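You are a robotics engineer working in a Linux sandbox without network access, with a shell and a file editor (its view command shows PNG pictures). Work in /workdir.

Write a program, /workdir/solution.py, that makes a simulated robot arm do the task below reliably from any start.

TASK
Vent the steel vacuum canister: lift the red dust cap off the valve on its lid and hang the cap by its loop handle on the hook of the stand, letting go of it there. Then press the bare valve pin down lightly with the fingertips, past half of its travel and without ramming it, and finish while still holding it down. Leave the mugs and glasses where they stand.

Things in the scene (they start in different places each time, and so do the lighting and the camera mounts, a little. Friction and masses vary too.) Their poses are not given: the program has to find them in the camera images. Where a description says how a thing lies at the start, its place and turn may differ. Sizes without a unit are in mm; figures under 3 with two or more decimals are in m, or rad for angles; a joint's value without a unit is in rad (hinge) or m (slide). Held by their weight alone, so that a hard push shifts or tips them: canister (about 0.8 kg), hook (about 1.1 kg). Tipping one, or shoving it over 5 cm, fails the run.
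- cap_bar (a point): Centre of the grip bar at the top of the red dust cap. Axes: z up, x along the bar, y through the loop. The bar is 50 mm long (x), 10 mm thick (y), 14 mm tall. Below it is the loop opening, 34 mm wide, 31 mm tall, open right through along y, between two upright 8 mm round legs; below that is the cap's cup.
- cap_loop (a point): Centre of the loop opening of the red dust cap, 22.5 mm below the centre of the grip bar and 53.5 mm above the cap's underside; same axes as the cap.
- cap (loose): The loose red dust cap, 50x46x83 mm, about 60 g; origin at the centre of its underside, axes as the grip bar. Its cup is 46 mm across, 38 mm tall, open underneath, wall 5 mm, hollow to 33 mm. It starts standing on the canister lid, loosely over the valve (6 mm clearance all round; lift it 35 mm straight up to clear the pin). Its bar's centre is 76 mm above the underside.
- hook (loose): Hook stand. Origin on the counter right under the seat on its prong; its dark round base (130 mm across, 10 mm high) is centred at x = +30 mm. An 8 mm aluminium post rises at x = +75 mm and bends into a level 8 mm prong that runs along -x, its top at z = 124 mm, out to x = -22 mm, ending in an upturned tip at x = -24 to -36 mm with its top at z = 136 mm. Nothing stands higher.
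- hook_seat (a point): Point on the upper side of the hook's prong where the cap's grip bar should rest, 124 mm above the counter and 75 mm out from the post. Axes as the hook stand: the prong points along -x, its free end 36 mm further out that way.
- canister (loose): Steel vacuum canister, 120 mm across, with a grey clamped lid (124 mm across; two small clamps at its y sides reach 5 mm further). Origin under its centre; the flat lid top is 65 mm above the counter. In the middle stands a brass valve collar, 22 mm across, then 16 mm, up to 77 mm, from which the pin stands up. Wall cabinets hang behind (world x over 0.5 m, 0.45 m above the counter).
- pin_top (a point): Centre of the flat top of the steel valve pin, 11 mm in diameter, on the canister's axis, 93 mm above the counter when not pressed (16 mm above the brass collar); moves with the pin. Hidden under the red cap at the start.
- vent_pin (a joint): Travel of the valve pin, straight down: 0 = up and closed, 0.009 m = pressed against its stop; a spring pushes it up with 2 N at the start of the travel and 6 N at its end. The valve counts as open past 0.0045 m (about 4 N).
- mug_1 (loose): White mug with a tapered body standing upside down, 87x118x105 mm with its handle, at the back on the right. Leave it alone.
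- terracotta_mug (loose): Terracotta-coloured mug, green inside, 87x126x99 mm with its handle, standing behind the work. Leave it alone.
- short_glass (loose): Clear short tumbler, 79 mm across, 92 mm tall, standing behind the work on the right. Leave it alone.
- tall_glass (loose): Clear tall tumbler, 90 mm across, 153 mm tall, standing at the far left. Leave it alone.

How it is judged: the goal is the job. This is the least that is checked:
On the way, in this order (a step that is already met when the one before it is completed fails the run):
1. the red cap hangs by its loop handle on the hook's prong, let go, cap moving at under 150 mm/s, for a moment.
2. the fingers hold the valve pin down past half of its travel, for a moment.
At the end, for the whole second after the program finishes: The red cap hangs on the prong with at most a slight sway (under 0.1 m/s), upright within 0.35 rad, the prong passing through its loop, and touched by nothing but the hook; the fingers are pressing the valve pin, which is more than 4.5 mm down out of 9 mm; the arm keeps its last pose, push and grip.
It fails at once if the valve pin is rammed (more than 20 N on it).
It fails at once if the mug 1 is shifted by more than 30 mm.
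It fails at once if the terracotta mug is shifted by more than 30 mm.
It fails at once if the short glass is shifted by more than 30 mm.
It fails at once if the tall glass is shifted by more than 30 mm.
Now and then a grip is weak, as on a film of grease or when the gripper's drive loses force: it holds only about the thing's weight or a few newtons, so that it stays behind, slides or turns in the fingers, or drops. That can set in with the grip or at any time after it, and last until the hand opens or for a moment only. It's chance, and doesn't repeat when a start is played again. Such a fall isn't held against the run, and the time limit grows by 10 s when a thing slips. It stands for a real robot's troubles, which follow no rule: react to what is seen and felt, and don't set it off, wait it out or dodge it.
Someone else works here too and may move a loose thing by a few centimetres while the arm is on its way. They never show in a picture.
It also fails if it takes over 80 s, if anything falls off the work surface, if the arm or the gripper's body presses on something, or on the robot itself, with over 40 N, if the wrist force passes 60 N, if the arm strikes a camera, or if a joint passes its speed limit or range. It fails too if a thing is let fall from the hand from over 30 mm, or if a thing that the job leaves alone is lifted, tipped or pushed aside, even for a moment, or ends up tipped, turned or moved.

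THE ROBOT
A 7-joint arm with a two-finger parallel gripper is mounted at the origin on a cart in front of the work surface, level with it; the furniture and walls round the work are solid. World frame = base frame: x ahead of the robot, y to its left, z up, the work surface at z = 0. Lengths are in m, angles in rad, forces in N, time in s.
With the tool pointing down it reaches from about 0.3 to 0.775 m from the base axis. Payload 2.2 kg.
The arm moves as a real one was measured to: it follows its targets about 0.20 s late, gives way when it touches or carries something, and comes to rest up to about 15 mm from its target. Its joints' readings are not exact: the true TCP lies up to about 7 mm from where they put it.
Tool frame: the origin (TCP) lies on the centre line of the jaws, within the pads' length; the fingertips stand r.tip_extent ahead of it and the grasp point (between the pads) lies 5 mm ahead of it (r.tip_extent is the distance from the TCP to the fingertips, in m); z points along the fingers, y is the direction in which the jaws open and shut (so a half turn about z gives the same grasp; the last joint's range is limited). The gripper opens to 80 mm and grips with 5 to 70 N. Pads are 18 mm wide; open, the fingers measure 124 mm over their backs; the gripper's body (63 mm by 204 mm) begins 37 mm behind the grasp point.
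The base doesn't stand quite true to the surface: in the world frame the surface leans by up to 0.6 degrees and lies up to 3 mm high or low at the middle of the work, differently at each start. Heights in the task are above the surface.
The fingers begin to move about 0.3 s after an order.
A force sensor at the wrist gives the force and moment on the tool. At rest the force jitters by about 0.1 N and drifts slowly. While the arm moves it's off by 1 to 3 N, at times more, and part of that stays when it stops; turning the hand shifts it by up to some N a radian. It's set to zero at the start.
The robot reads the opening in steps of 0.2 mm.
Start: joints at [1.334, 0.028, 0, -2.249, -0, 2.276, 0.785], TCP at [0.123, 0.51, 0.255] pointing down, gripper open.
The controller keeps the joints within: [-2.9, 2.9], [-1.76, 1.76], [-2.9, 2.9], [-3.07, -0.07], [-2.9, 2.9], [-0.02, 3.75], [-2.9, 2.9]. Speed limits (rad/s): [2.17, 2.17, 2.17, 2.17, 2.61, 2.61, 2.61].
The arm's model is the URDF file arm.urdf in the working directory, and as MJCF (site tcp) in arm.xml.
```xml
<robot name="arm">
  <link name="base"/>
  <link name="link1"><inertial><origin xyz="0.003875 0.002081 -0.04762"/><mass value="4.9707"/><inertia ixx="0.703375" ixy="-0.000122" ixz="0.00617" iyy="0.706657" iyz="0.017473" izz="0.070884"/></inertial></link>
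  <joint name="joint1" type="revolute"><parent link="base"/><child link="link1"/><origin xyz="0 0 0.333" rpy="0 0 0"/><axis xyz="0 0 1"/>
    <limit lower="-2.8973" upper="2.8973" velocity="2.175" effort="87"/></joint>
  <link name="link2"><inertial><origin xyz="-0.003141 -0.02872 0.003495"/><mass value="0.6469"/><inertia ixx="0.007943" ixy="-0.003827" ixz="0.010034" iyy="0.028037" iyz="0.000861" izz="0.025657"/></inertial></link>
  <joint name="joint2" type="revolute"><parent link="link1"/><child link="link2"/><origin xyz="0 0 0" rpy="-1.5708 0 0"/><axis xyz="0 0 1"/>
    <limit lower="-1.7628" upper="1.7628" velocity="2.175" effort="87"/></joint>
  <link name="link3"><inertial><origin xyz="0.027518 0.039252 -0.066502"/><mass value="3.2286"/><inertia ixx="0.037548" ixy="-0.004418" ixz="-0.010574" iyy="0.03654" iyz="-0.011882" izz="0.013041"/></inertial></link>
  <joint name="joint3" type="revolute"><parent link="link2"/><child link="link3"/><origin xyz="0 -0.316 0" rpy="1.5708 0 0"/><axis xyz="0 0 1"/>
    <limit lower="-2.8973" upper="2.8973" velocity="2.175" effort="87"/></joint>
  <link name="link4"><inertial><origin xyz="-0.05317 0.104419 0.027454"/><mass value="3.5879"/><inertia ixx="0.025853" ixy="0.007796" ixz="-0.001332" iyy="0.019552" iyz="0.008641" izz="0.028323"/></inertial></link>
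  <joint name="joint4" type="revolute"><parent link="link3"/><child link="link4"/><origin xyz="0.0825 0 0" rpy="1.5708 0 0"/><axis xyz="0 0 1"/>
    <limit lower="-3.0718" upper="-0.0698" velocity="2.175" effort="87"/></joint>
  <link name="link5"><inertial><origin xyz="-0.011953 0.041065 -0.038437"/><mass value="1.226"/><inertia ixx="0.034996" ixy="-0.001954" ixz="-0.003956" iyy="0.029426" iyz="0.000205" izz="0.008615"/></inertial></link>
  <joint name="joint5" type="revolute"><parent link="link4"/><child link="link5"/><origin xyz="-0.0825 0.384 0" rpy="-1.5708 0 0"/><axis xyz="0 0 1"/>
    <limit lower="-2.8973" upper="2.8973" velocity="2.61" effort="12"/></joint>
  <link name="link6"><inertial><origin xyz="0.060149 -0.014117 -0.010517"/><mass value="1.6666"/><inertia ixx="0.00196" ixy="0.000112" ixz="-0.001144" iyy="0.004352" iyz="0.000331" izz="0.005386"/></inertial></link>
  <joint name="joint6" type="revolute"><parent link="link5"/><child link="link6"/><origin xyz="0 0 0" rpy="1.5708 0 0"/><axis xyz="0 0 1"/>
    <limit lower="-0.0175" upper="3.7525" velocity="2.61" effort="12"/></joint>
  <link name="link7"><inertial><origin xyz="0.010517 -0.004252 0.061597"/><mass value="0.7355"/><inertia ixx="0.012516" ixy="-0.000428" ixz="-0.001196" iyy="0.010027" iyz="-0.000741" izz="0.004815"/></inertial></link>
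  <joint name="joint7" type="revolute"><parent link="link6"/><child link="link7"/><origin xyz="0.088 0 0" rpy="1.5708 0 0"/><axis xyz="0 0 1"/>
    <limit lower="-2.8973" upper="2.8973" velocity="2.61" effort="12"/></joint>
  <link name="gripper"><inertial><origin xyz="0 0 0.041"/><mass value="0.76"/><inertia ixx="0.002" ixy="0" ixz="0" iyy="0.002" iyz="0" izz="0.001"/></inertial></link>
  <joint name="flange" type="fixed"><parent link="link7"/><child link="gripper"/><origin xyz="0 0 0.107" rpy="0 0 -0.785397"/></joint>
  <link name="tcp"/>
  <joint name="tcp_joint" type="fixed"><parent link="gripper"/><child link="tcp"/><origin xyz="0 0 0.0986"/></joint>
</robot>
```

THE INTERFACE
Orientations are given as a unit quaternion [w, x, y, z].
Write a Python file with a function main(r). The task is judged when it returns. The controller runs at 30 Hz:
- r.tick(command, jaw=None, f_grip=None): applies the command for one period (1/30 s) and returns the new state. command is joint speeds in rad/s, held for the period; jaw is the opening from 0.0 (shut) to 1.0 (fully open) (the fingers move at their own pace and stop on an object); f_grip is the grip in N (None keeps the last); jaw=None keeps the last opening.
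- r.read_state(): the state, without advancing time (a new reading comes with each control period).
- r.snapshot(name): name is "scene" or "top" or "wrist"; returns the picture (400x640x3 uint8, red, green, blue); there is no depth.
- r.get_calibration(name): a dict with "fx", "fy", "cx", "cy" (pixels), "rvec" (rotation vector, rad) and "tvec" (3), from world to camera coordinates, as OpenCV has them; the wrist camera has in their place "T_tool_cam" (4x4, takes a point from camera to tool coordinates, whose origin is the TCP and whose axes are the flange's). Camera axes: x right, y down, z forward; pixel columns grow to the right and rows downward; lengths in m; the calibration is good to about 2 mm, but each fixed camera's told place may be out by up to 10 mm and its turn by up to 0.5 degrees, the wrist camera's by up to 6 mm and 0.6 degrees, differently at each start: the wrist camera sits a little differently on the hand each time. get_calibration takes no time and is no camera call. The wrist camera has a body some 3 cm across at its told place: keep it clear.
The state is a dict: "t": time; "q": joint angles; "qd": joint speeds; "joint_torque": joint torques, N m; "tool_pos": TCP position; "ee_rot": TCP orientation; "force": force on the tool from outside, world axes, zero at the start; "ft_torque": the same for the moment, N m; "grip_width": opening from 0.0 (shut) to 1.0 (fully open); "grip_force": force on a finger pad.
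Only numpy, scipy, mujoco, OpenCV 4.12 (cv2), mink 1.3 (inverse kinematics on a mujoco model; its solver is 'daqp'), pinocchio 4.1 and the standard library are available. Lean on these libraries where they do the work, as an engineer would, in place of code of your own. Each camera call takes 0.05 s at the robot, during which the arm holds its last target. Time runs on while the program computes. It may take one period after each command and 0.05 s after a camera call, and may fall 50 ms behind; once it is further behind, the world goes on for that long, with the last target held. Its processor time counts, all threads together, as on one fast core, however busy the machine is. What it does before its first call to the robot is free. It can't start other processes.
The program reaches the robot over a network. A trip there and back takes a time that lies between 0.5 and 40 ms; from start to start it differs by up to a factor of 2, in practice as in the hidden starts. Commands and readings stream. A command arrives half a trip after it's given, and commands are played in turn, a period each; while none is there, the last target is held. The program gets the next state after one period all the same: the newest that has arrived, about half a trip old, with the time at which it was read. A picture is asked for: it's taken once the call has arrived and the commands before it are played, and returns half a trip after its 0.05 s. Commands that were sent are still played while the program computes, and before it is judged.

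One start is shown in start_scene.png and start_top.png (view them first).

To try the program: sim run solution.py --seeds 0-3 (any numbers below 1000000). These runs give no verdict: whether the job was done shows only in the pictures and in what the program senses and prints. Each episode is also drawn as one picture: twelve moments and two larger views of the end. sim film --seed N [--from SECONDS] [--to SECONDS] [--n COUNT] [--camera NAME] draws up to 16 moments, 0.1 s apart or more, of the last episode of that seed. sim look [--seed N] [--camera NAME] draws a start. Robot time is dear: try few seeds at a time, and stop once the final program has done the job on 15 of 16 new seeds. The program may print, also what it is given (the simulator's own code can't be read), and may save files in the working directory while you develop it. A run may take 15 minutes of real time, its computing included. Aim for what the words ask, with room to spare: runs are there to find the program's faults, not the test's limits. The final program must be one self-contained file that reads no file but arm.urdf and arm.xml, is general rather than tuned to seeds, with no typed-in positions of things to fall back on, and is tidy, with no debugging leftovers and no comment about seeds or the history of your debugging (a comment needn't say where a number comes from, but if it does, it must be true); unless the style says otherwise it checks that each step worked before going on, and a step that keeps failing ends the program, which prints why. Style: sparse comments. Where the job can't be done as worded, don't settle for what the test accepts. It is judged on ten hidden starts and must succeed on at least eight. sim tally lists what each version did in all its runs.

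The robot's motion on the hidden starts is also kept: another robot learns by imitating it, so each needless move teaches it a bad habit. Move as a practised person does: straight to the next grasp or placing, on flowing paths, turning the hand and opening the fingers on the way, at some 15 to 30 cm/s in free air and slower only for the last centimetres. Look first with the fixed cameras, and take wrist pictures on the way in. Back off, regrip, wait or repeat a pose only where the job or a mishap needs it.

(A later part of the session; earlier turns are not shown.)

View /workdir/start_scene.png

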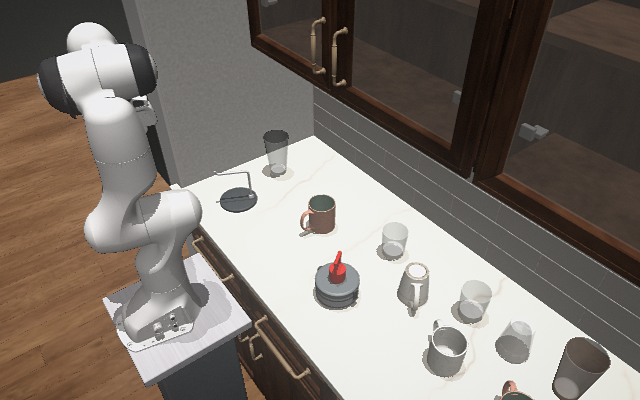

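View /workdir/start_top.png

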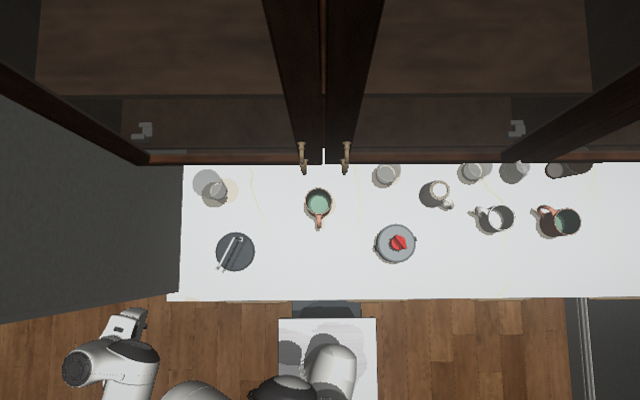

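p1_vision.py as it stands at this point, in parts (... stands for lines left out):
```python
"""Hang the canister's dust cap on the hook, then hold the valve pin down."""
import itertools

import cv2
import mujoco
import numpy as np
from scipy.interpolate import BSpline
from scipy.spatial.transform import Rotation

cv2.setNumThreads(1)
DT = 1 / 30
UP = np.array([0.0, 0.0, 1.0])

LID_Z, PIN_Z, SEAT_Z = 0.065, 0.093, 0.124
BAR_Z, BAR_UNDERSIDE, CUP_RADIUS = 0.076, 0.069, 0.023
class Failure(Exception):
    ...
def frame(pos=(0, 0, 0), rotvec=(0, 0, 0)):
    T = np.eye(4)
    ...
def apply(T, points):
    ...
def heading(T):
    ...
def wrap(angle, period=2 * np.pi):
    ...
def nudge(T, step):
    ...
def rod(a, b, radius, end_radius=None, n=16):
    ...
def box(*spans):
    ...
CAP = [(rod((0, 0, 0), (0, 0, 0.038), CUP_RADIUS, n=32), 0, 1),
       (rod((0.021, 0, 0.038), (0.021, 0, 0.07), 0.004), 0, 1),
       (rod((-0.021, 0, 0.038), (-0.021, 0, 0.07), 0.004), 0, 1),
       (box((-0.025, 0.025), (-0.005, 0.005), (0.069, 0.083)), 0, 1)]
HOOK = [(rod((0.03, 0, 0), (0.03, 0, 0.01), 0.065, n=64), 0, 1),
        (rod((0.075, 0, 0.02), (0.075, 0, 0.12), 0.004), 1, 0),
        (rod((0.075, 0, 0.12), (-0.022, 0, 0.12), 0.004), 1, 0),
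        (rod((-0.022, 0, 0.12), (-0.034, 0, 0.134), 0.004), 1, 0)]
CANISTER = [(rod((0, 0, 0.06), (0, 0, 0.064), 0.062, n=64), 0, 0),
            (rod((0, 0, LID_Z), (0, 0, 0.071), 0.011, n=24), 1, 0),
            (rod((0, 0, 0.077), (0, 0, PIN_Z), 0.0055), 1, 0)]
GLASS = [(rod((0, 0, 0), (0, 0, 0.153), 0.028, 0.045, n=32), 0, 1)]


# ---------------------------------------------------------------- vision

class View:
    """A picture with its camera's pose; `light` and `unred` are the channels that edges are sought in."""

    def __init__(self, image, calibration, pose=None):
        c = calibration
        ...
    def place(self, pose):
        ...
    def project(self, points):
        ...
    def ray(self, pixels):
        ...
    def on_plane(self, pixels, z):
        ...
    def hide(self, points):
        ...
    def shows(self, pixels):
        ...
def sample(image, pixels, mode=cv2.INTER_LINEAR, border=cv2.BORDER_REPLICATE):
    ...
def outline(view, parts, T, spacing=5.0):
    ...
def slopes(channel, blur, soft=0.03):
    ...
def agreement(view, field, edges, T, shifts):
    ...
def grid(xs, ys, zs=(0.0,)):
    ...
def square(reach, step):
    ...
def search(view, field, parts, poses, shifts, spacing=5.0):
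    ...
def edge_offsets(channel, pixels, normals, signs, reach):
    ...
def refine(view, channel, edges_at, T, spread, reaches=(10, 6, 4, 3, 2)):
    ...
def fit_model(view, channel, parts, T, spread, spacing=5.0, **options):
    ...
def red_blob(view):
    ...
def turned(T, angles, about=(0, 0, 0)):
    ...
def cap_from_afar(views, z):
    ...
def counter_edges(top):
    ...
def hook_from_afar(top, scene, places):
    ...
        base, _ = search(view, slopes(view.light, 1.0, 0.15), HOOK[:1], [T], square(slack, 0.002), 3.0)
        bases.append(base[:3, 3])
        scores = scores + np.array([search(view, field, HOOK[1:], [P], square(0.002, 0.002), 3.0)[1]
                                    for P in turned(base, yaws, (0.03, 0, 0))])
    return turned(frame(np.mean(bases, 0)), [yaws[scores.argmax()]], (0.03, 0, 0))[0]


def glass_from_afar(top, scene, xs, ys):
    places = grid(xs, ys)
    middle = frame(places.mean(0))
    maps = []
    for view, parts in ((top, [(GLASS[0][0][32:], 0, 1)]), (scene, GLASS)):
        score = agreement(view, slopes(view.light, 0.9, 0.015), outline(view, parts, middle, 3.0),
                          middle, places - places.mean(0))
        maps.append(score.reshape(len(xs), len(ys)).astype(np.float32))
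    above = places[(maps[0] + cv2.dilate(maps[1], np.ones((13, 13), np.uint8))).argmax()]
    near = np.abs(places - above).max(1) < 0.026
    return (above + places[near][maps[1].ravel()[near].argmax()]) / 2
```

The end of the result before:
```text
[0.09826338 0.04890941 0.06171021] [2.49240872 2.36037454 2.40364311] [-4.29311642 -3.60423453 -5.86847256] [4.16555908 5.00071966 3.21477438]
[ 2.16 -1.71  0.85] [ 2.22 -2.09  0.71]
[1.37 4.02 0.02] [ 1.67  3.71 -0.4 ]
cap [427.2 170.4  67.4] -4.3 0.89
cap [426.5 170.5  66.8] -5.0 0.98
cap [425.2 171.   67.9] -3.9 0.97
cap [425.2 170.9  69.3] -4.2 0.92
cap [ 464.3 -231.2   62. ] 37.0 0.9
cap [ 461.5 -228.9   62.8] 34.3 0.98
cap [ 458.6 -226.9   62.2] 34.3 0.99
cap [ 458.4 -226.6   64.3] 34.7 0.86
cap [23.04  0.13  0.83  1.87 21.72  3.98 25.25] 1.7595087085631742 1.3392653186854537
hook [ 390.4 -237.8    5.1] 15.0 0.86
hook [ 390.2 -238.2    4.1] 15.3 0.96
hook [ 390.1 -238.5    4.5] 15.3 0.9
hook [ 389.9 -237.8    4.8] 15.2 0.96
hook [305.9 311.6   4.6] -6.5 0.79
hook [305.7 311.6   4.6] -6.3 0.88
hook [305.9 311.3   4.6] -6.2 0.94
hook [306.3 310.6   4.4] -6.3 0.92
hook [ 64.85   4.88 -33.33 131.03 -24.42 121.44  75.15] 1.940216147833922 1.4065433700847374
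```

```bash
cd /workdir; python - <<'E'
s=open('p1_vision.py').read()
s=s.replace("import cv2\nimport mujoco","import cv2\nimport mink\nimport mujoco").replace("from scipy.spatial.transform import Rotation\n","")
a=s.index('def box(');b=s.index('# ---------------------------------------------------------------- vision')
s=s[:a]+'''def capsule(a, b, radius):
    k = np.arange(60) + 0.5
    z = 1 - k / 30
    ball = 1.03 * radius * np.c_[np.sqrt(1 - z * z) * np.cos(2.4 * k), np.sqrt(1 - z * z) * np.sin(2.4 * k), z]
    return np.vstack([a + ball, b + ball])


def lathe(profile, x=0.0, n=48):
    turn = np.linspace(0, 2 * np.pi, n, endpoint=False)
    return np.vstack([np.c_[x + radius * np.cos(turn), radius * np.sin(turn), np.full(n, z)] for radius, z in profile])


def box(centre, half, bevel=0.0):
    corners = np.array(list(itertools.product((-1, 1), repeat=3)))
    return np.vstack([centre + corners * (half - bevel * (1 - axis)) for axis in np.eye(3)])


# Convex parts: (vertices, layer, sign). A part hides the outlines of parts on its own
# or a lower layer. sign is 1 if it is darker than its surroundings, 0 if unknown.
CAP = [(lathe([(CUP_RADIUS, 0), (CUP_RADIUS, 0.037), (0.022, 0.038)], n=32), 0, 1),
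       (lathe([(0.004, 0.036), (0.004, 0.072)], 0.0214, 12), 0, 1),
       (lathe([(0.004, 0.036), (0.004, 0.072)], -0.0214, 12), 0, 1),
       (box((0, 0, BAR_Z), (0.0252, 0.005, 0.007), 0.0018), 0, 1)]
HOOK = [(lathe([(0.0648, 0), (0.0648, 0.0055), (0.0605, 0.01)], 0.03), 0, 1),
        (lathe([(0.004, 0.02), (0.004, 0.112)], 0.075, 12), 1, 0),
        (capsule((0.075, 0, 0.11), (0.066, 0, 0.12), 0.004), 1, 0),
        (capsule((0.066, 0, 0.12), (-0.018, 0, 0.12), 0.004), 1, 0),
        (capsule((-0.0244, 0, 0.1215), (-0.033, 0, 0.1313), 0.004), 1, 0)]
CANISTER = [(lathe([(0.062, 0.057), (0.062, 0.061), (0.059, LID_Z)]), 0, 0),
            (lathe([(0.011, LID_Z), (0.011, 0.071)], n=24), 1, 0),
            (lathe([(0.0055, 0.077), (0.0055, PIN_Z)], n=16), 1, 0)]
GLASS = [(lathe([(0.028, 0), (0.045, 0.153)], n=32), 0, 1)]
GLASS_RIM = [(lathe([(0.045, 0.153)], n=32), 0, 1)]


'''+s[b:]
a=s.index('def rod(');b=s.index('def capsule(');s=s[:a]+s[b:]
a=s.index('def glass_from_afar')
s=s[:a]+'''def glass_from_afar(top, scene, xs, ys, taken):
    """Foot of the tall glass, the only bystander that reaches up to the hand."""
    places = grid(xs, ys)
    middle = frame(places.mean(0))
    from_top, from_side = (agreement(view, slopes(view.light, 0.9, 0.015), outline(view, parts, middle, 3.0),
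                                     middle, places - places.mean(0)).astype(np.float32)
                           for view, parts in ((top, GLASS_RIM), (scene, GLASS)))
    tint = np.log((top.image[..., 0] + np.float32(20)) / (top.image[..., 1] + np.float32(20)))
    rims = top.project(places + 0.153 * UP)[None]
    from_top -= 4 * sample(cv2.blur(np.abs(tint - np.median(sample(tint, rims))), (19, 19)), rims)[0]
    for spot in taken:
        from_top -= np.linalg.norm((places - spot)[:, :2], axis=1) < 0.09
    slack = cv2.dilate(from_side.reshape(len(xs), len(ys)), np.ones((13, 13), np.uint8)).ravel()
    above = places[(from_top + slack).argmax()]
    near = np.abs(places - above).max(1) < 0.026
    return (above + places[near][from_side[near].argmax()]) / 2
'''
open('p1_vision.py','w').write(s)
E
cat > p3_room.py <<'E'


# ---------------------------------------------------------------- planning
# A hand pose is (x, y, z, yaw, lean): the TCP, the heading of the camera's side of the hand,
# and the tilt about the jaws' axis, positive when it raises the camera's side.

METRIC = np.array([1, 1, 1, 0.17, 0.22])
HAND = np.array([(x, y, -0.044, 0.012) for x in (-0.02, 0.02) for y in (-0.09, -0.045, 0, 0.045, 0.09)]
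                + [(0, y, -0.08, 0.026) for y in (-0.078, 0.078)]
                + [(0, 0, z, 0.055) for z in (-0.15, -0.22)])


def hand_frames(poses):
    poses = np.asarray(poses)
    (cy, cl), (sy, sl) = (np.moveaxis(f(poses[..., 3:]), -1, 0) for f in (np.cos, np.sin))
    T = np.zeros(poses.shape[:-1] + (4, 4))
    T[..., :3, 0] = np.stack([cy * cl, sy * cl, sl], -1)
    T[..., :2, 1] = np.stack([sy, -cy], -1)
    T[..., :3, 2] = np.stack([cy * sl, sy * sl, -cl], -1)
    T[..., :3, 3] = poses[..., :3]
    T[..., 3, 3] = 1
    return T


def hand_pose(T, near_yaw):
    yaw = near_yaw + wrap(np.arctan2(T[0, 1], -T[1, 1]) - near_yaw)
    return np.r_[T[:3, 3], yaw, np.arctan2(T[2, 0], -T[2, 2])]


def raised(pose, height):
    return pose + (0, 0, height, 0, 0)


def backed(pose, distance):
    return pose - np.r_[distance * hand_frames(pose)[:3, 2], 0, 0]


def spline(controls, n):
    count = np.shape(controls)[-2]
    degree = min(2, count - 1)
    knots = np.r_[np.zeros(degree), np.linspace(0, 1, count - degree + 1), np.ones(degree)]
    return BSpline.design_matrix(np.linspace(0, 1, n), knots, degree).toarray() @ np.asarray(controls)


class Room:
    """What the hand has to keep clear of."""
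    CELL, CORNER = 0.005, np.array([0.0, -0.8])

    def __init__(self, top, scene):
        self.front, self.wall = counter_edges(top)
        self.cap = cap_from_afar((top, scene), LID_Z)
        self.canister = frame(self.cap[:3, 3] - LID_Z * UP)
        places = grid(np.arange(self.front + 0.04, 0.62, 0.005), np.arange(-0.5, self.wall - 0.04, 0.005))
        self.hook = hook_from_afar(top, scene, places[np.linalg.norm(places - self.canister[:3, 3], axis=1) > 0.1])
        known = [self.canister[:3, 3], apply(self.hook, (0.03, 0, 0))]
        self.glass = glass_from_afar(top, scene, np.arange(self.front + 0.1, 0.7, 0.004),
                                     np.arange(0.0, self.wall - 0.03, 0.004), known)
        self.clutter = self.clutter_map((top, scene), known + [self.glass])

    def clutter_map(self, views, known):
        """Distance to the mugs and short glasses: places that both cameras see covered at mug height."""
        cells = grid(np.arange(160), np.arange(280)) * self.CELL + np.r_[self.CORNER, 0]
        covered = (cells[:, 0] > self.front + 0.08) & (cells[:, 1] < self.wall - 0.05)
        counter = covered & (cells[:, 0] < 0.6) & (cells[:, 1] > -0.5)
        for view in views:
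            light = sample(view.light, view.project(cells + 0.065 * UP).reshape(160, 280, 2)).ravel()
            dark = (light < np.median(light[counter]) - 0.13).astype(np.uint8).reshape(160, 280)
            covered &= cv2.dilate(dark, np.ones((3, 3), np.uint8)).ravel() > 0
        for spot in known:
            covered &= np.linalg.norm(cells - spot, axis=1) > 0.1
        covered = cv2.morphologyEx(covered.astype(np.uint8).reshape(160, 280), cv2.MORPH_OPEN, np.ones((4, 4), np.uint8))
        return cv2.distanceTransform(1 - covered, cv2.DIST_L2, 5) * self.CELL

    def clearance(self, poses, spheres):
        T = hand_frames(poses).astype(np.float32)
        x, y, z = np.moveaxis(T[..., :3, :3] @ spheres[:, :3].T.astype(np.float32) + T[..., :3, 3:], -2, 0)

        def outside(a, b):
            return np.sqrt(np.maximum(a, 0) ** 2 + np.maximum(b, 0) ** 2) + np.minimum(np.maximum(a, b), 0)

        def column(centre, radius, top):
            return outside(np.sqrt((x - float(centre[0])) ** 2 + (y - float(centre[1])) ** 2) - radius, z - top)

        cells = np.stack([y - float(self.CORNER[1]), x - float(self.CORNER[0])], -1) / self.CELL
        gaps = [outside(float(self.front) + 0.02 - x, float(self.wall) - y), outside(0.52 - x, 0.45 - z),
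                outside(sample(self.clutter, cells.reshape(-1, len(spheres), 2)).reshape(x.shape), z - 0.105),
                column(self.glass, 0.047, 0.153), column(self.canister[:2, 3], 0.065, LID_Z) + 0.015, z + 0.025]
        gaps += [column(apply(self.hook, (along, 0, 0)), 0.008, 0.13) + 0.015 for along in (-0.025, 0.025, 0.07)]
        return (np.min(gaps, 0) - spheres[:, 3]).min(-1)

    def risk(self, poses, spheres):
        """A cost in metres of detour for being near things, the robot's base or the last joint's limits."""
        poses = np.asarray(poses)
        twist = poses[..., 3] - np.arctan2(poses[..., 1], poses[..., 0])
        cramped = np.maximum(0.35 - np.hypot(poses[..., 0], poses[..., 1]), 0)
        return (np.maximum(1 - self.clearance(poses, spheres) / 0.04, 0) ** 3 + (cramped / 0.06) ** 2
                + 20 * np.maximum(np.abs(twist - 0.785) - 2.7, 0))

    def route(self, leave, arrive, spheres):
        """A smooth path that starts and ends along the given control poses and swerves as little as it can."""
        a, b = leave[-1], arrive[0]
        side = np.r_[(b - a)[1], -(b - a)[0], 0, 0, 0] / max(np.linalg.norm((b - a)[:2]), 1e-6)
        options = np.array([[*leave, raised(a + share * (b - a) + swerve * side, hump), raised(b, lift), *arrive[1:]]
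                            for share, swerve, (hump, lift) in itertools.product(
                                (0.2, 0.5, 0.8), (0, -0.05, 0.05, -0.1, 0.1, -0.17, 0.17),
                                ((0, 0), (0.04, 0), (0.06, 0.05)))])
        paths = spline(options, 5 * len(options[0]))
        steps = np.linalg.norm(np.diff(paths[..., :3], axis=1), axis=2)
        pace = np.linalg.norm(np.diff(paths * METRIC, axis=1), axis=2).sum(1)
        cost = pace + 12 * (self.risk(paths[:, 1:], spheres) * steps).sum(1)
        return spline(options[cost.argmin()], 240)


# ---------------------------------------------------------------- arm

class Arm:
    """Follows paths of hand poses, making up for the joints' lag and friction."""
    LEAD = np.array([0.0, 0.09, 0.0, 0.08, 0.0, 0.015, 0.0])
    STICTION = np.array([0.005, 0.007, 0.0, 0.006, 0.012, 0.014, 0.014])
    FAST, SLOW, ACCELERATION = 0.27, 0.07, 0.7

    def __init__(self, r):
        self.r = r
        self.model = mujoco.MjModel.from_xml_path("arm.xml")
        self.plan, self.probe = mink.Configuration(self.model), mink.Configuration(self.model)
        self.task = mink.FrameTask("tcp", "site", position_cost=1.0, orientation_cost=0.3)
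        self.posture = mink.PostureTask(self.model, cost=[0, 0, 0.5, 0, 0, 0, 0])
        self.posture.set_target(np.zeros(7))
        self.limits = [mink.ConfigurationLimit(self.model, min_distance_from_limits=0.06),
                       mink.VelocityLimit(self.model, {f"joint{k}": 1.6 for k in range(1, 8)})]
        self.state = r.read_state()
        self.target = self.state["q"].copy()
        self.plan.update(self.target)
        self.pose = hand_pose(self.tool(), self.target[0])
        self.path, self.speed = self.pose[None], 0.0
        self.expected = self.target.copy()
        self.history = [(self.state["t"], self.expected)]
        self.trim, self.slack = np.zeros(7), np.zeros(7)
        self.force = np.zeros(3)
        self.jaw, self.grip = 1.0, 30.0
        self.watch = None

    def tool(self):
        self.probe.update(self.state["q"])
        return self.probe.get_transform_frame_to_world("tcp", "site").as_matrix()

    def opening(self):
        return 0.08 * self.state["grip_width"]

    def set_opening(self, width):
        self.jaw = width / 0.08

    def step(self, pose, hold_height=True):
        self.pose = self.pose + 0.45 * (pose - self.pose)
        before = self.plan.q
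        self.task.set_target(mink.SE3.from_matrix(hand_frames(self.pose)))
        rate = mink.solve_ik(self.plan, [self.task, self.posture], DT, "daqp", damping=1e-6, limits=self.limits)
        self.plan.integrate_inplace(rate, DT)

        # The trim integrates the gap between the arm and a delayed, lagged copy of the plan.
        now, (then, _) = self.state["t"], self.history[-1]
        self.expected = self.expected + (before - self.expected) * (1 - np.exp(-(now - then) / 0.1))
        self.history = self.history[-8:] + [(now, self.expected)]
        times, joints = zip(*self.history)
        due = np.array([np.interp(now - 0.1, times, joint) for joint in np.transpose(joints)])
        J = self.plan.get_frame_jacobian("tcp", "site")
        gap = J @ (due - self.state["q"])
        gap[2] *= hold_height
        J[:, 2] = 0
        gain = 3.0 / (1 + (np.linalg.norm(J[:3] @ rate) / 0.12) ** 2)
        trim = (self.trim + gain * DT * J.T @ np.linalg.solve(J @ J.T + 1e-4 * np.eye(6), gap)).clip(-0.04, 0.04)
        self.slack = (self.slack + 2.5 * (rate * DT + trim - self.trim)).clip(-self.STICTION, self.STICTION)
        self.trim = trim

        wanted = self.plan.q + self.trim + self.slack + self.LEAD * rate
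        command = ((wanted - self.target) / DT).clip(-1.9, 1.9)
        self.target = self.target + command * DT
        self.state = self.r.tick(command, jaw=self.jaw, f_grip=self.grip)
        self.force += 0.35 * (self.state["force"] - self.force)
        if self.watch:
            self.watch()

    def distances(self):
        return np.r_[0, np.cumsum(np.linalg.norm(np.diff(self.path * METRIC, axis=0), axis=1) + 1e-9)]

    def follow(self, path=None, until=0.0, careful=0.03):
        """Go on along the path until `until` is left of it, slowly over the last `careful` metres."""
        if path is not None:
            self.path = np.asarray(path)
        path, s = self.path, self.distances()
        if s[-1] <= until + 1e-5:
            return
        marks = np.linspace(0, s[-1], int(s[-1] / 0.004) + 3)
        even = np.array([np.interp(marks, s, column) for column in path.T[:3]])
        bend = np.linalg.norm(np.gradient(np.gradient(even, marks, axis=1), marks, axis=1), axis=0)
        limit = np.sqrt(self.ACCELERATION / (bend + 1e-6)).clip(0.04, self.FAST)
        limit = np.where(marks > s[-1] - careful, np.minimum(limit, self.SLOW), limit)
        limit[-1] = 0.0
        braking = np.minimum.accumulate((limit ** 2 + 2 * self.ACCELERATION * marks)[::-1])[::-1]
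        limit = np.sqrt((braking - 2 * self.ACCELERATION * marks).clip(1e-4))
        done = 0.0
        while s[-1] - done > until:
            self.speed = min(self.speed + self.ACCELERATION * DT, np.interp(done, marks, limit))
            done = min(done + self.speed * DT, s[-1])
            here = np.array([np.interp(done, s, column) for column in path.T])
            self.path = np.vstack([here, path[s > done]])
            self.step(here)

    def retarget(self, goal, settled):
        """Bend the rest of the path to a new goal, the change being complete `settled` metres before it."""
        s, old = self.distances(), self.path[-1]
        if len(s) < 12:
            self.path = np.array([np.interp(np.linspace(0, s[-1], 12), s, column) for column in self.path.T]).T
            s = self.distances()
        moved = self.path - old
        moved[:, :3] = apply(frame(rotvec=(goal[3] - old[3]) * UP), moved[:, :3])
        share = (s / min(max(s[-1] - settled, 0.004), max(s[-1], 1e-9))).clip(0, 1)[:, None]
        self.path = self.path + (moved + goal - self.path) * share * share * (3 - 2 * share)

    def wait(self, seconds, until=lambda: False):
        self.speed, self.path = 0.0, self.path[:1]
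        for _ in range(round(seconds / DT)):
            if until():
                break
            self.step(self.path[0])
E
cat > p4_job.py <<'E'


# ---------------------------------------------------------------- the job

class Mishap(Exception):
    pass


class Job:
    THREAD_Z, REST_Z, REST_X = 0.0725, SEAT_Z - BAR_UNDERSIDE, 0.004

    def __init__(self, r):
        self.r = r
        self.calibration = {name: r.get_calibration(name) for name in ("top", "scene", "wrist")}
        self.room = Room(self.fixed_view("top"), self.fixed_view("scene"))
        self.arm = Arm(r)
        self.mount = wrist_mount(r.snapshot("wrist"), self.calibration["wrist"], self.arm.opening())
        self.in_hand = None

    def fixed_view(self, name):
        return View(self.r.snapshot(name), self.calibration[name])

    def wrist_view(self):
        tool, half = self.arm.tool(), self.arm.opening() / 2
        view = View(self.r.snapshot("wrist"), self.calibration["wrist"], tool @ self.mount)
        for side in (1, -1):
            view.hide(apply(tool, box((0, side * (half + 0.008), -0.008), (0.011, 0.0095, 0.0165))))
            view.hide(apply(tool, box((0, side * (half + 0.014), -0.02), (0.012, 0.014, 0.015))))
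        return view, tool

    def spheres(self, opening, in_hand=None):
        parts = [HAND, [(*self.mount[:3, 3], 0.022)]]
        parts += [[(0, side * (opening / 2 + 0.01), -0.002, 0.013)] for side in (1, -1)]
        if in_hand is not None:
            parts += [[(*apply(in_hand, z * UP), 0.025)] for z in (0.017, 0.06)]
        return np.vstack(parts)

    def approach(self, path, aim, looks, careful):
        """Follow a path, correcting its goal from wrist pictures. `looks` holds for each picture
        how much of the path is left when it is taken and when its correction must be complete."""
        self.arm.path = path
        for left, settled in looks:
            self.arm.follow(until=left, careful=careful)
            self.arm.retarget(aim(), settled)
        self.arm.follow(careful=careful)

    def see_cap(self, view, guess):
        blob = red_blob(view)
        if blob is None:
            return None
        spread = (0.01, 0.01, 0.01, 0.005, 0.005, 0.2)
        T, fit = fit_model(view, view.unred, CAP, guess, spread)
        if fit < 0.75:
            middle = apply(guess, 0.04 * UP)
            guess = frame(view.on_plane(blob[0], middle[2]) - middle) @ guess
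            guess, _ = search(view, slopes(view.unred, 3, 0.1), CAP, turned(guess, np.arange(-3, 4) * 0.2),
                              square(0.018, 0.003), 10)
            T, fit = fit_model(view, view.unred, CAP, guess, spread)
        return T if fit > 0.55 else None

    def see_hook(self, view, wide):
        view.hidden |= cv2.dilate(view.red, np.ones((9, 9), np.uint8))
        spread = (0.01, 0.01, 0.006, 0.005, 0.005, 0.1)
        T, fit = (None, 0) if wide else fit_model(view, view.light, HOOK, self.room.hook, spread, reaches=(8, 4, 3, 2))
        if fit < 0.7:
            field = slopes(view.light, 2.5, 0.05)
            T, _ = search(view, field, HOOK[:1], [self.room.hook], square(0.072, 0.003), 12)
            T, _ = fit_model(view, view.light, HOOK[:1], T, (0.01, 0.01, 0.003, 0, 0, 0), 10, reaches=(8, 4))
            T, _ = search(view, field, HOOK[1::2], turned(T, np.arange(-7, 8) * 0.06, (0.03, 0, 0)),
                          square(0.002, 0.002), 10)
            T, fit = fit_model(view, view.light, HOOK, T, spread, reaches=(8, 4, 3, 2))
        if fit > 0.55:
            self.room.hook = T
        return fit > 0.55

    def see_canister(self, view):
        T, _ = search(view, slopes(view.light, 2.5, 0.05), CANISTER, [self.room.canister], square(0.072, 0.003), 8)
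        T, fit = fit_model(view, view.light, CANISTER, T, (0.01, 0.01, 0.004, 0.005, 0.005, 0), reaches=(8, 4, 3, 2))
        if fit > 0.5:
            self.room.canister = T
        return fit > 0.5

    def see_held_cap(self, view, tool):
        view.place(self.mount)
        spread = (0.004, 0.002, 0.004, 0.01, 0.01, 0.02) + 0.07 * np.r_[0, 0, 0, np.abs(self.in_hand[1, :3])]
        T, fit = fit_model(view, view.unred, CAP, self.in_hand, spread, reaches=(8, 4, 2))
        if fit < 0.7:
            swings = [frame(rotvec=(0, angle, 0)) @ self.in_hand for angle in np.arange(-4, 5) * 0.12]
            T, _ = search(view, slopes(view.unred, 3, 0.1), CAP, swings,
                          grid(np.arange(-5, 6) * 0.002, [0], np.arange(-1, 10) * 0.002), 10)
            T, fit = fit_model(view, view.unred, CAP, T, spread, reaches=(8, 4, 2))
        view.place(tool @ self.mount)
        if fit < 0.5:
            raise Mishap("the cap is not in the hand")
        self.in_hand = T

    def grasp_pose(self, cap, yaw, lean):
        """The hand at the bar, across it or on its ends, whichever is nearest the given yaw."""
        yaw += wrap(heading(cap) - yaw, np.pi / 2)
        on_ends = abs(np.sin(yaw - heading(cap))) > 0.7
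        pads = apply(cap, (0, 0, BAR_Z + (-0.002 if on_ends else 0.003)))
        return backed(np.r_[pads, yaw, lean], 0.005), on_ends

    def hook_poses(self, in_hand, yaw):
        """Control poses that bring the loop before the prong, over its tip and down on the seat."""
        hook = self.room.hook
        options = [hand_pose(hook @ frame(rotvec=turn * UP) @ np.linalg.inv(in_hand), yaw)
                   for turn in (np.pi / 2, -np.pi / 2)]
        base = min(options, key=lambda pose: abs(pose[3] - yaw))
        stations = [(-0.082, 0.165), (-0.08, 0.11), (-0.078, self.THREAD_Z), (-0.05, self.THREAD_Z),
                    (-0.015, self.THREAD_Z), (self.REST_X, self.THREAD_Z), (self.REST_X, self.REST_Z + 0.0005)]
        return [base + np.r_[hook[:3, :3] @ (x, 0, z), 0, 0] for x, z in stations]

    def choose_grasp(self, cap):
        """The grasp, and the hand's yaw at the hook, with most room and least turning."""
        room, start, best = self.room, self.arm.path[0], (np.inf,)
        for quarter, lean in itertools.product(range(-3, 5), (0.0, 0.15, 0.3)):
            grasp, on_ends = self.grasp_pose(cap, heading(cap) + quarter * np.pi / 2, lean)
            in_hand = np.linalg.inv(hand_frames(grasp)) @ cap
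            here = room.risk(grasp[None], self.spheres(0.075 if on_ends else 0.045))[0]
            for turn in ((0,) if on_ends else (np.pi / 2, -np.pi / 2)):
                yaw = heading(room.hook) + turn
                there = room.risk(self.hook_poses(in_hand, yaw)[2:], self.spheres(0.055 if on_ends else 0.018)).max()
                cost = here + there + 0.5 * lean + 0.1 * (abs(grasp[3] - start[3]) + abs(yaw - grasp[3]))
                if cost < best[0]:
                    best = cost, grasp, on_ends, yaw
        return best[1:]

    def pick(self):
        arm, room = self.arm, self.room
        grasp, on_ends, hook_yaw = self.choose_grasp(room.cap)
        opening, width = (0.078, 0.05) if on_ends else (0.045, 0.01)
        arm.set_opening(opening)

        def aim():
            cap = self.see_cap(self.wrist_view()[0], room.cap)
            if cap is not None:
                room.cap = cap
            return self.grasp_pose(room.cap, *grasp[3:])[0]

        path = room.route([arm.path[0]], [raised(grasp, h) for h in (0.095, 0.05, 0)], self.spheres(opening))
        self.approach(path, aim, [(0.1, 0.045), (0.035, 0.02)], 0.035)
        arm.set_opening(0)
        arm.wait(0.35)
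        arm.wait(1.5, lambda: arm.state["grip_force"] > 10 or arm.opening() < width - 0.005)
        if abs(arm.opening() - width) > 0.004:
            raise Mishap("the fingers missed the bar")
        self.in_hand = np.linalg.inv(arm.tool()) @ room.cap
        self.in_hand[1, 3] = 0.0
        room.canister = frame(room.cap[:3, 3] - LID_Z * UP)
        return width, hook_yaw

    def hang(self, width, yaw):
        arm, room = self.arm, self.room

        def watch():
            if arm.opening() < width - 0.005:
                raise Mishap("the cap slipped out of the fingers")

        def aim():
            view, tool = self.wrist_view()
            self.see_held_cap(view, tool)
            self.see_hook(view, wide=arm.distances()[-1] > 0.15)
            return self.hook_poses(self.in_hand, yaw)[-1]

        arm.watch = watch
        start = arm.path[0]
        path = room.route([raised(start, h) for h in (0, 0.03, 0.075)], self.hook_poses(self.in_hand, yaw),
                          self.spheres(width, self.in_hand))
        self.approach(path, aim, [(0.185, 0.12), (0.09, 0.068), (0.015, 0.004)], 0.09)
        arm.watch = None
        arm.set_opening(width + (0.02 if width > 0.03 else 0.009))
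        arm.wait(1.0, lambda: arm.opening() > width + 0.006)

    def press(self):
        arm, room = self.arm, self.room
        start, spheres = arm.path[0], self.spheres(0)

        def pin_pose(yaw, lean):
            return backed(np.r_[apply(room.canister, PIN_Z * UP), yaw, lean], self.r.tip_extent)

        options = np.array([pin_pose(start[3] + turn, lean) for turn in np.arange(-12, 13) * 0.15 for lean in (0, 0.2)])
        cost = room.risk(options - (0, 0, 0.009, 0, 0), spheres[:-2]) + 0.1 * np.abs(options[:, 3] - start[3]) + options[:, 4]
        goal = options[cost.argmin()]
        path = room.route([raised(start, h) for h in (0, 0.03, 0.07)], [raised(goal, h) for h in (0.1, 0.05, 0.006)], spheres)
        arm.path = path
        arm.follow(until=arm.distances()[-1] - 0.06)
        self.wrist_view()
        arm.set_opening(0)

        def aim():
            self.see_canister(self.wrist_view()[0])
            return raised(pin_pose(*goal[3:]), 0.006)

        self.approach(arm.path, aim, [(0.09, 0.04), (0.025, 0.008)], 0.03)
        pose = arm.path[-1]
        arm.wait(0.2)
        tare = arm.force[2]
        for _ in range(120):
            push = arm.force[2] - tare
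            pose = raised(pose, -DT * np.clip(0.004 * (6.5 - push), -0.01, 0.018))
            arm.step(pose, hold_height=False)
        self.wrist_view()


def main(r):
    job = Job(r)
    job.hang(*job.pick())
    job.press()
E
cat > dev_tail.py <<'E'


_main=main
def main(r):
    import pickle,time,traceback
    L=dict(log=[],pics=[],fits=[],cal={n:r.get_calibration(n) for n in('top','scene','wrist')});G=globals();A=[]
    class W:
        tip_extent=r.tip_extent
        get_calibration=staticmethod(r.get_calibration);read_state=staticmethod(r.read_state)
        def snapshot(s,n):
            a=r.read_state();im=r.snapshot(n);L['pics'].append((n,im,a));return im
        def tick(s,c,jaw=None,f_grip=None):
            if 'HACK' in G: jaw=HACK(A[0],jaw)
            st=r.tick(c,jaw=jaw,f_grip=f_grip);L['log'].append((A[0].pose.copy(),st,jaw,np.array(c)));return st
    ai=Arm.__init__
    def init(s,r):ai(s,r);A.append(s)
    Arm.__init__=init
    fm=G['fit_model']
    def f2(view,ch,parts,T,*a,**k):
        T2,fit=fm(view,ch,parts,T,*a,**k)
        n=[x for x in('CAP','HOOK','CANISTER','VALVE') if G.get(x) is parts]
        if n:L['fits'].append((len(L['pics'])-1,n[0],view.pose.copy(),T,T2,fit))
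        return T2,fit
    G['fit_model']=f2
    try:_main(W())
    except Exception:print(traceback.format_exc()[-900:])
    tag='%.3f'%L['cal']['top']['tvec'][1]+'_%.3f'%L['cal']['top']['tvec'][0]
    print('tag',tag);pickle.dump(L,open('d/r%s.pkl'%tag,'wb'))
E
cat > mk.sh <<'E'
cat p1_vision.py p2_wrist.py p3_room.py p4_job.py > solution.py; cat solution.py dev_tail.py > dev.py
E
sh mk.sh; cat > t7.py <<'E'
from solution import *
import pickle,glob,time
Ds=[pickle.load(open(f,'rb')) for f in sorted(glob.glob('d/p*.pkl'))]
out=[]
for i,D in enumerate(Ds):
    class R:
        tip_extent=.0136
        get_calibration=lambda s,n:D['c'+n]
        snapshot=lambda s,n:D[n]
        read_state=lambda s:D['s']
    t=time.time();j=Job(R());t1=time.time();ro=j.room
    g,e,y=j.choose_grasp(ro.cap);t2=time.time();sp=j.spheres(.078 if e else .045)
    p1=ro.route([j.arm.path[0]],[raised(g,h) for h in(.095,.05,0)],sp);t3=time.time();ih=np.linalg.inv(hand_frames(g))@ro.cap
    sp2=j.spheres(.05 if e else .01,ih);p2=ro.route([raised(g,h) for h in(0,.03,.075)],j.hook_poses(ih,y),sp2);t4=time.time()
    print(i,ro.glass[:2].round(3),g.round(2),e,round(y,2),'clear',ro.clearance(p1,sp)[20:].min().round(3),ro.clearance(p2,sp2)[50:150].min().round(3),'zmax',p1[:,2].max().round(3),p2[:,2].max().round(3),np.diff([t,t1,t2,t3,t4]).round(3))
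    top=View(D['top'],D['ctop']);im=cv2.resize(D['top'],None,fx=2,fy=2)
    for p,c in((p1,(0,0,255)),(p2,(255,0,255))):cv2.polylines(im,[(top.project(p[:,:3]*(1,1,0)+.07*UP)*2).astype('i4')],False,c)
    for p in top.project(np.c_[np.argwhere(ro.clutter==0)*ro.CELL+ro.CORNER,np.full((ro.clutter==0).sum(),.065)]):cv2.circle(im,tuple((p*2).astype(int)),0,(255,128,0))
    cv2.circle(im,tuple((top.project(ro.glass+.153*UP)*2).astype(int)),31,(0,200,0));out.append(im[300:660,300:1020])
cv2.imwrite('a.png',np.vstack([np.hstack(out[i:i+4]) for i in range(0,20,4)])[...,::-1])
E
python t7.py
```

View /workdir/a.png

```text
0 [0.572 0.398] [0.4  0.26 0.14 1.57 0.  ] True -0.56 clear 0.058 0.03 zmax 0.254 0.239 [0.36  0.015 0.003 0.005]
1 [0.592 0.284] [ 0.43 -0.2   0.14  1.57  0.  ] True -0.42 clear 0.023 0.03 zmax 0.254 0.239 [0.315 0.015 0.002 0.004]
2 [0.568 0.344] [ 0.46 -0.21  0.14  2.2   0.  ] True -0.07 clear 0.007 0.03 zmax 0.254 0.242 [0.304 0.014 0.002 0.005]
3 [0.582 0.392] [0.43 0.18 0.14 1.57 0.  ] True 0.28 clear 0.025 0.03 zmax 0.254 0.239 [0.288 0.014 0.003 0.005]
4 [0.56  0.342] [ 0.3  -0.29  0.14  1.36  0.  ] True -0.56 clear 0.083 0.03 zmax 0.254 0.239 [0.292 0.014 0.003 0.004]
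5 [0.586 0.344] [0.42 0.18 0.14 1.15 0.  ] True -0.42 clear 0.041 0.03 zmax 0.254 0.239 [0.313 0.014 0.003 0.005]
6 [0.568 0.304] [0.42 0.35 0.14 0.94 0.  ] True -0.21 clear 0.027 0.03 zmax 0.254 0.239 [0.288 0.014 0.003 0.004]
7 [0.604 0.37 ] [ 0.36 -0.23  0.14  1.15  0.  ] True 0.49 clear 0.038 0.03 zmax 0.254 0.239 [0.281 0.014 0.002 0.004]
8 [0.556 0.332] [ 0.44 -0.28  0.14  0.84  0.  ] True 0.42 clear 0.03 0.03 zmax 0.254 0.239 [0.29  0.014 0.002 0.004]
9 [0.57  0.328] [0.39 0.33 0.14 1.78 0.  ] True -0.14 clear 0.041 0.03 zmax 0.254 0.239 [0.289 0.014 0.002 0.004]
10 [0.602 0.342] [0.38 0.2  0.14 1.57 0.  ] True 0.42 clear 0.027 0.03 zmax 0.254 0.239 [0.293 0.014 0.003 0.005]
11 [0.548 0.33 ] [0.29 0.33 0.14 1.47 0.  ] True -0.42 clear 0.044 0.03 zmax 0.254 0.239 [0.3   0.014 0.003 0.005]
12 [0.584 0.342] [ 0.46 -0.38  0.14  1.15  0.  ] True -0.42 clear 0.008 0.03 zmax 0.254 0.242 [0.29  0.014 0.002 0.004]
13 [0.588 0.348] [ 0.39 -0.31  0.14  0.84  0.  ] True -0.56 clear 0.051 0.03 zmax 0.254 0.239 [0.304 0.015 0.003 0.005]
14 [0.596 0.34 ] [ 0.34 -0.3   0.14  2.09  0.  ] True 0.28 clear 0.056 0.03 zmax 0.254 0.239 [0.315 0.016 0.003 0.005]
15 [0.58  0.366] [0.36 0.23 0.14 1.05 0.  ] True -0.14 clear 0.023 0.03 zmax 0.254 0.239 [0.309 0.015 0.003 0.005]
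16 [0.416 0.186] [ 0.38 -0.39  0.15  2.62  0.  ] False 1.99 clear 0.019 0.018 zmax 0.254 0.298 [0.305 0.016 0.003 0.005]
17 [0.582 0.368] [0.46 0.26 0.14 0.94 0.  ] True 0.14 clear 0.002 0.03 zmax 0.254 0.237 [0.312 0.015 0.003 0.005]
18 [0.476 0.214] [ 0.42 -0.22  0.15  0.    0.15] False 1.64 clear 0.073 0.02 zmax 0.254 0.244 [0.308 0.015 0.003 0.005]
19 [0.544 0.314] [ 0.46 -0.21  0.14  1.47  0.  ] True 0.07 clear 0.003 0.03 zmax 0.254 0.239 [0.302 0.015 0.003 0.005]
```

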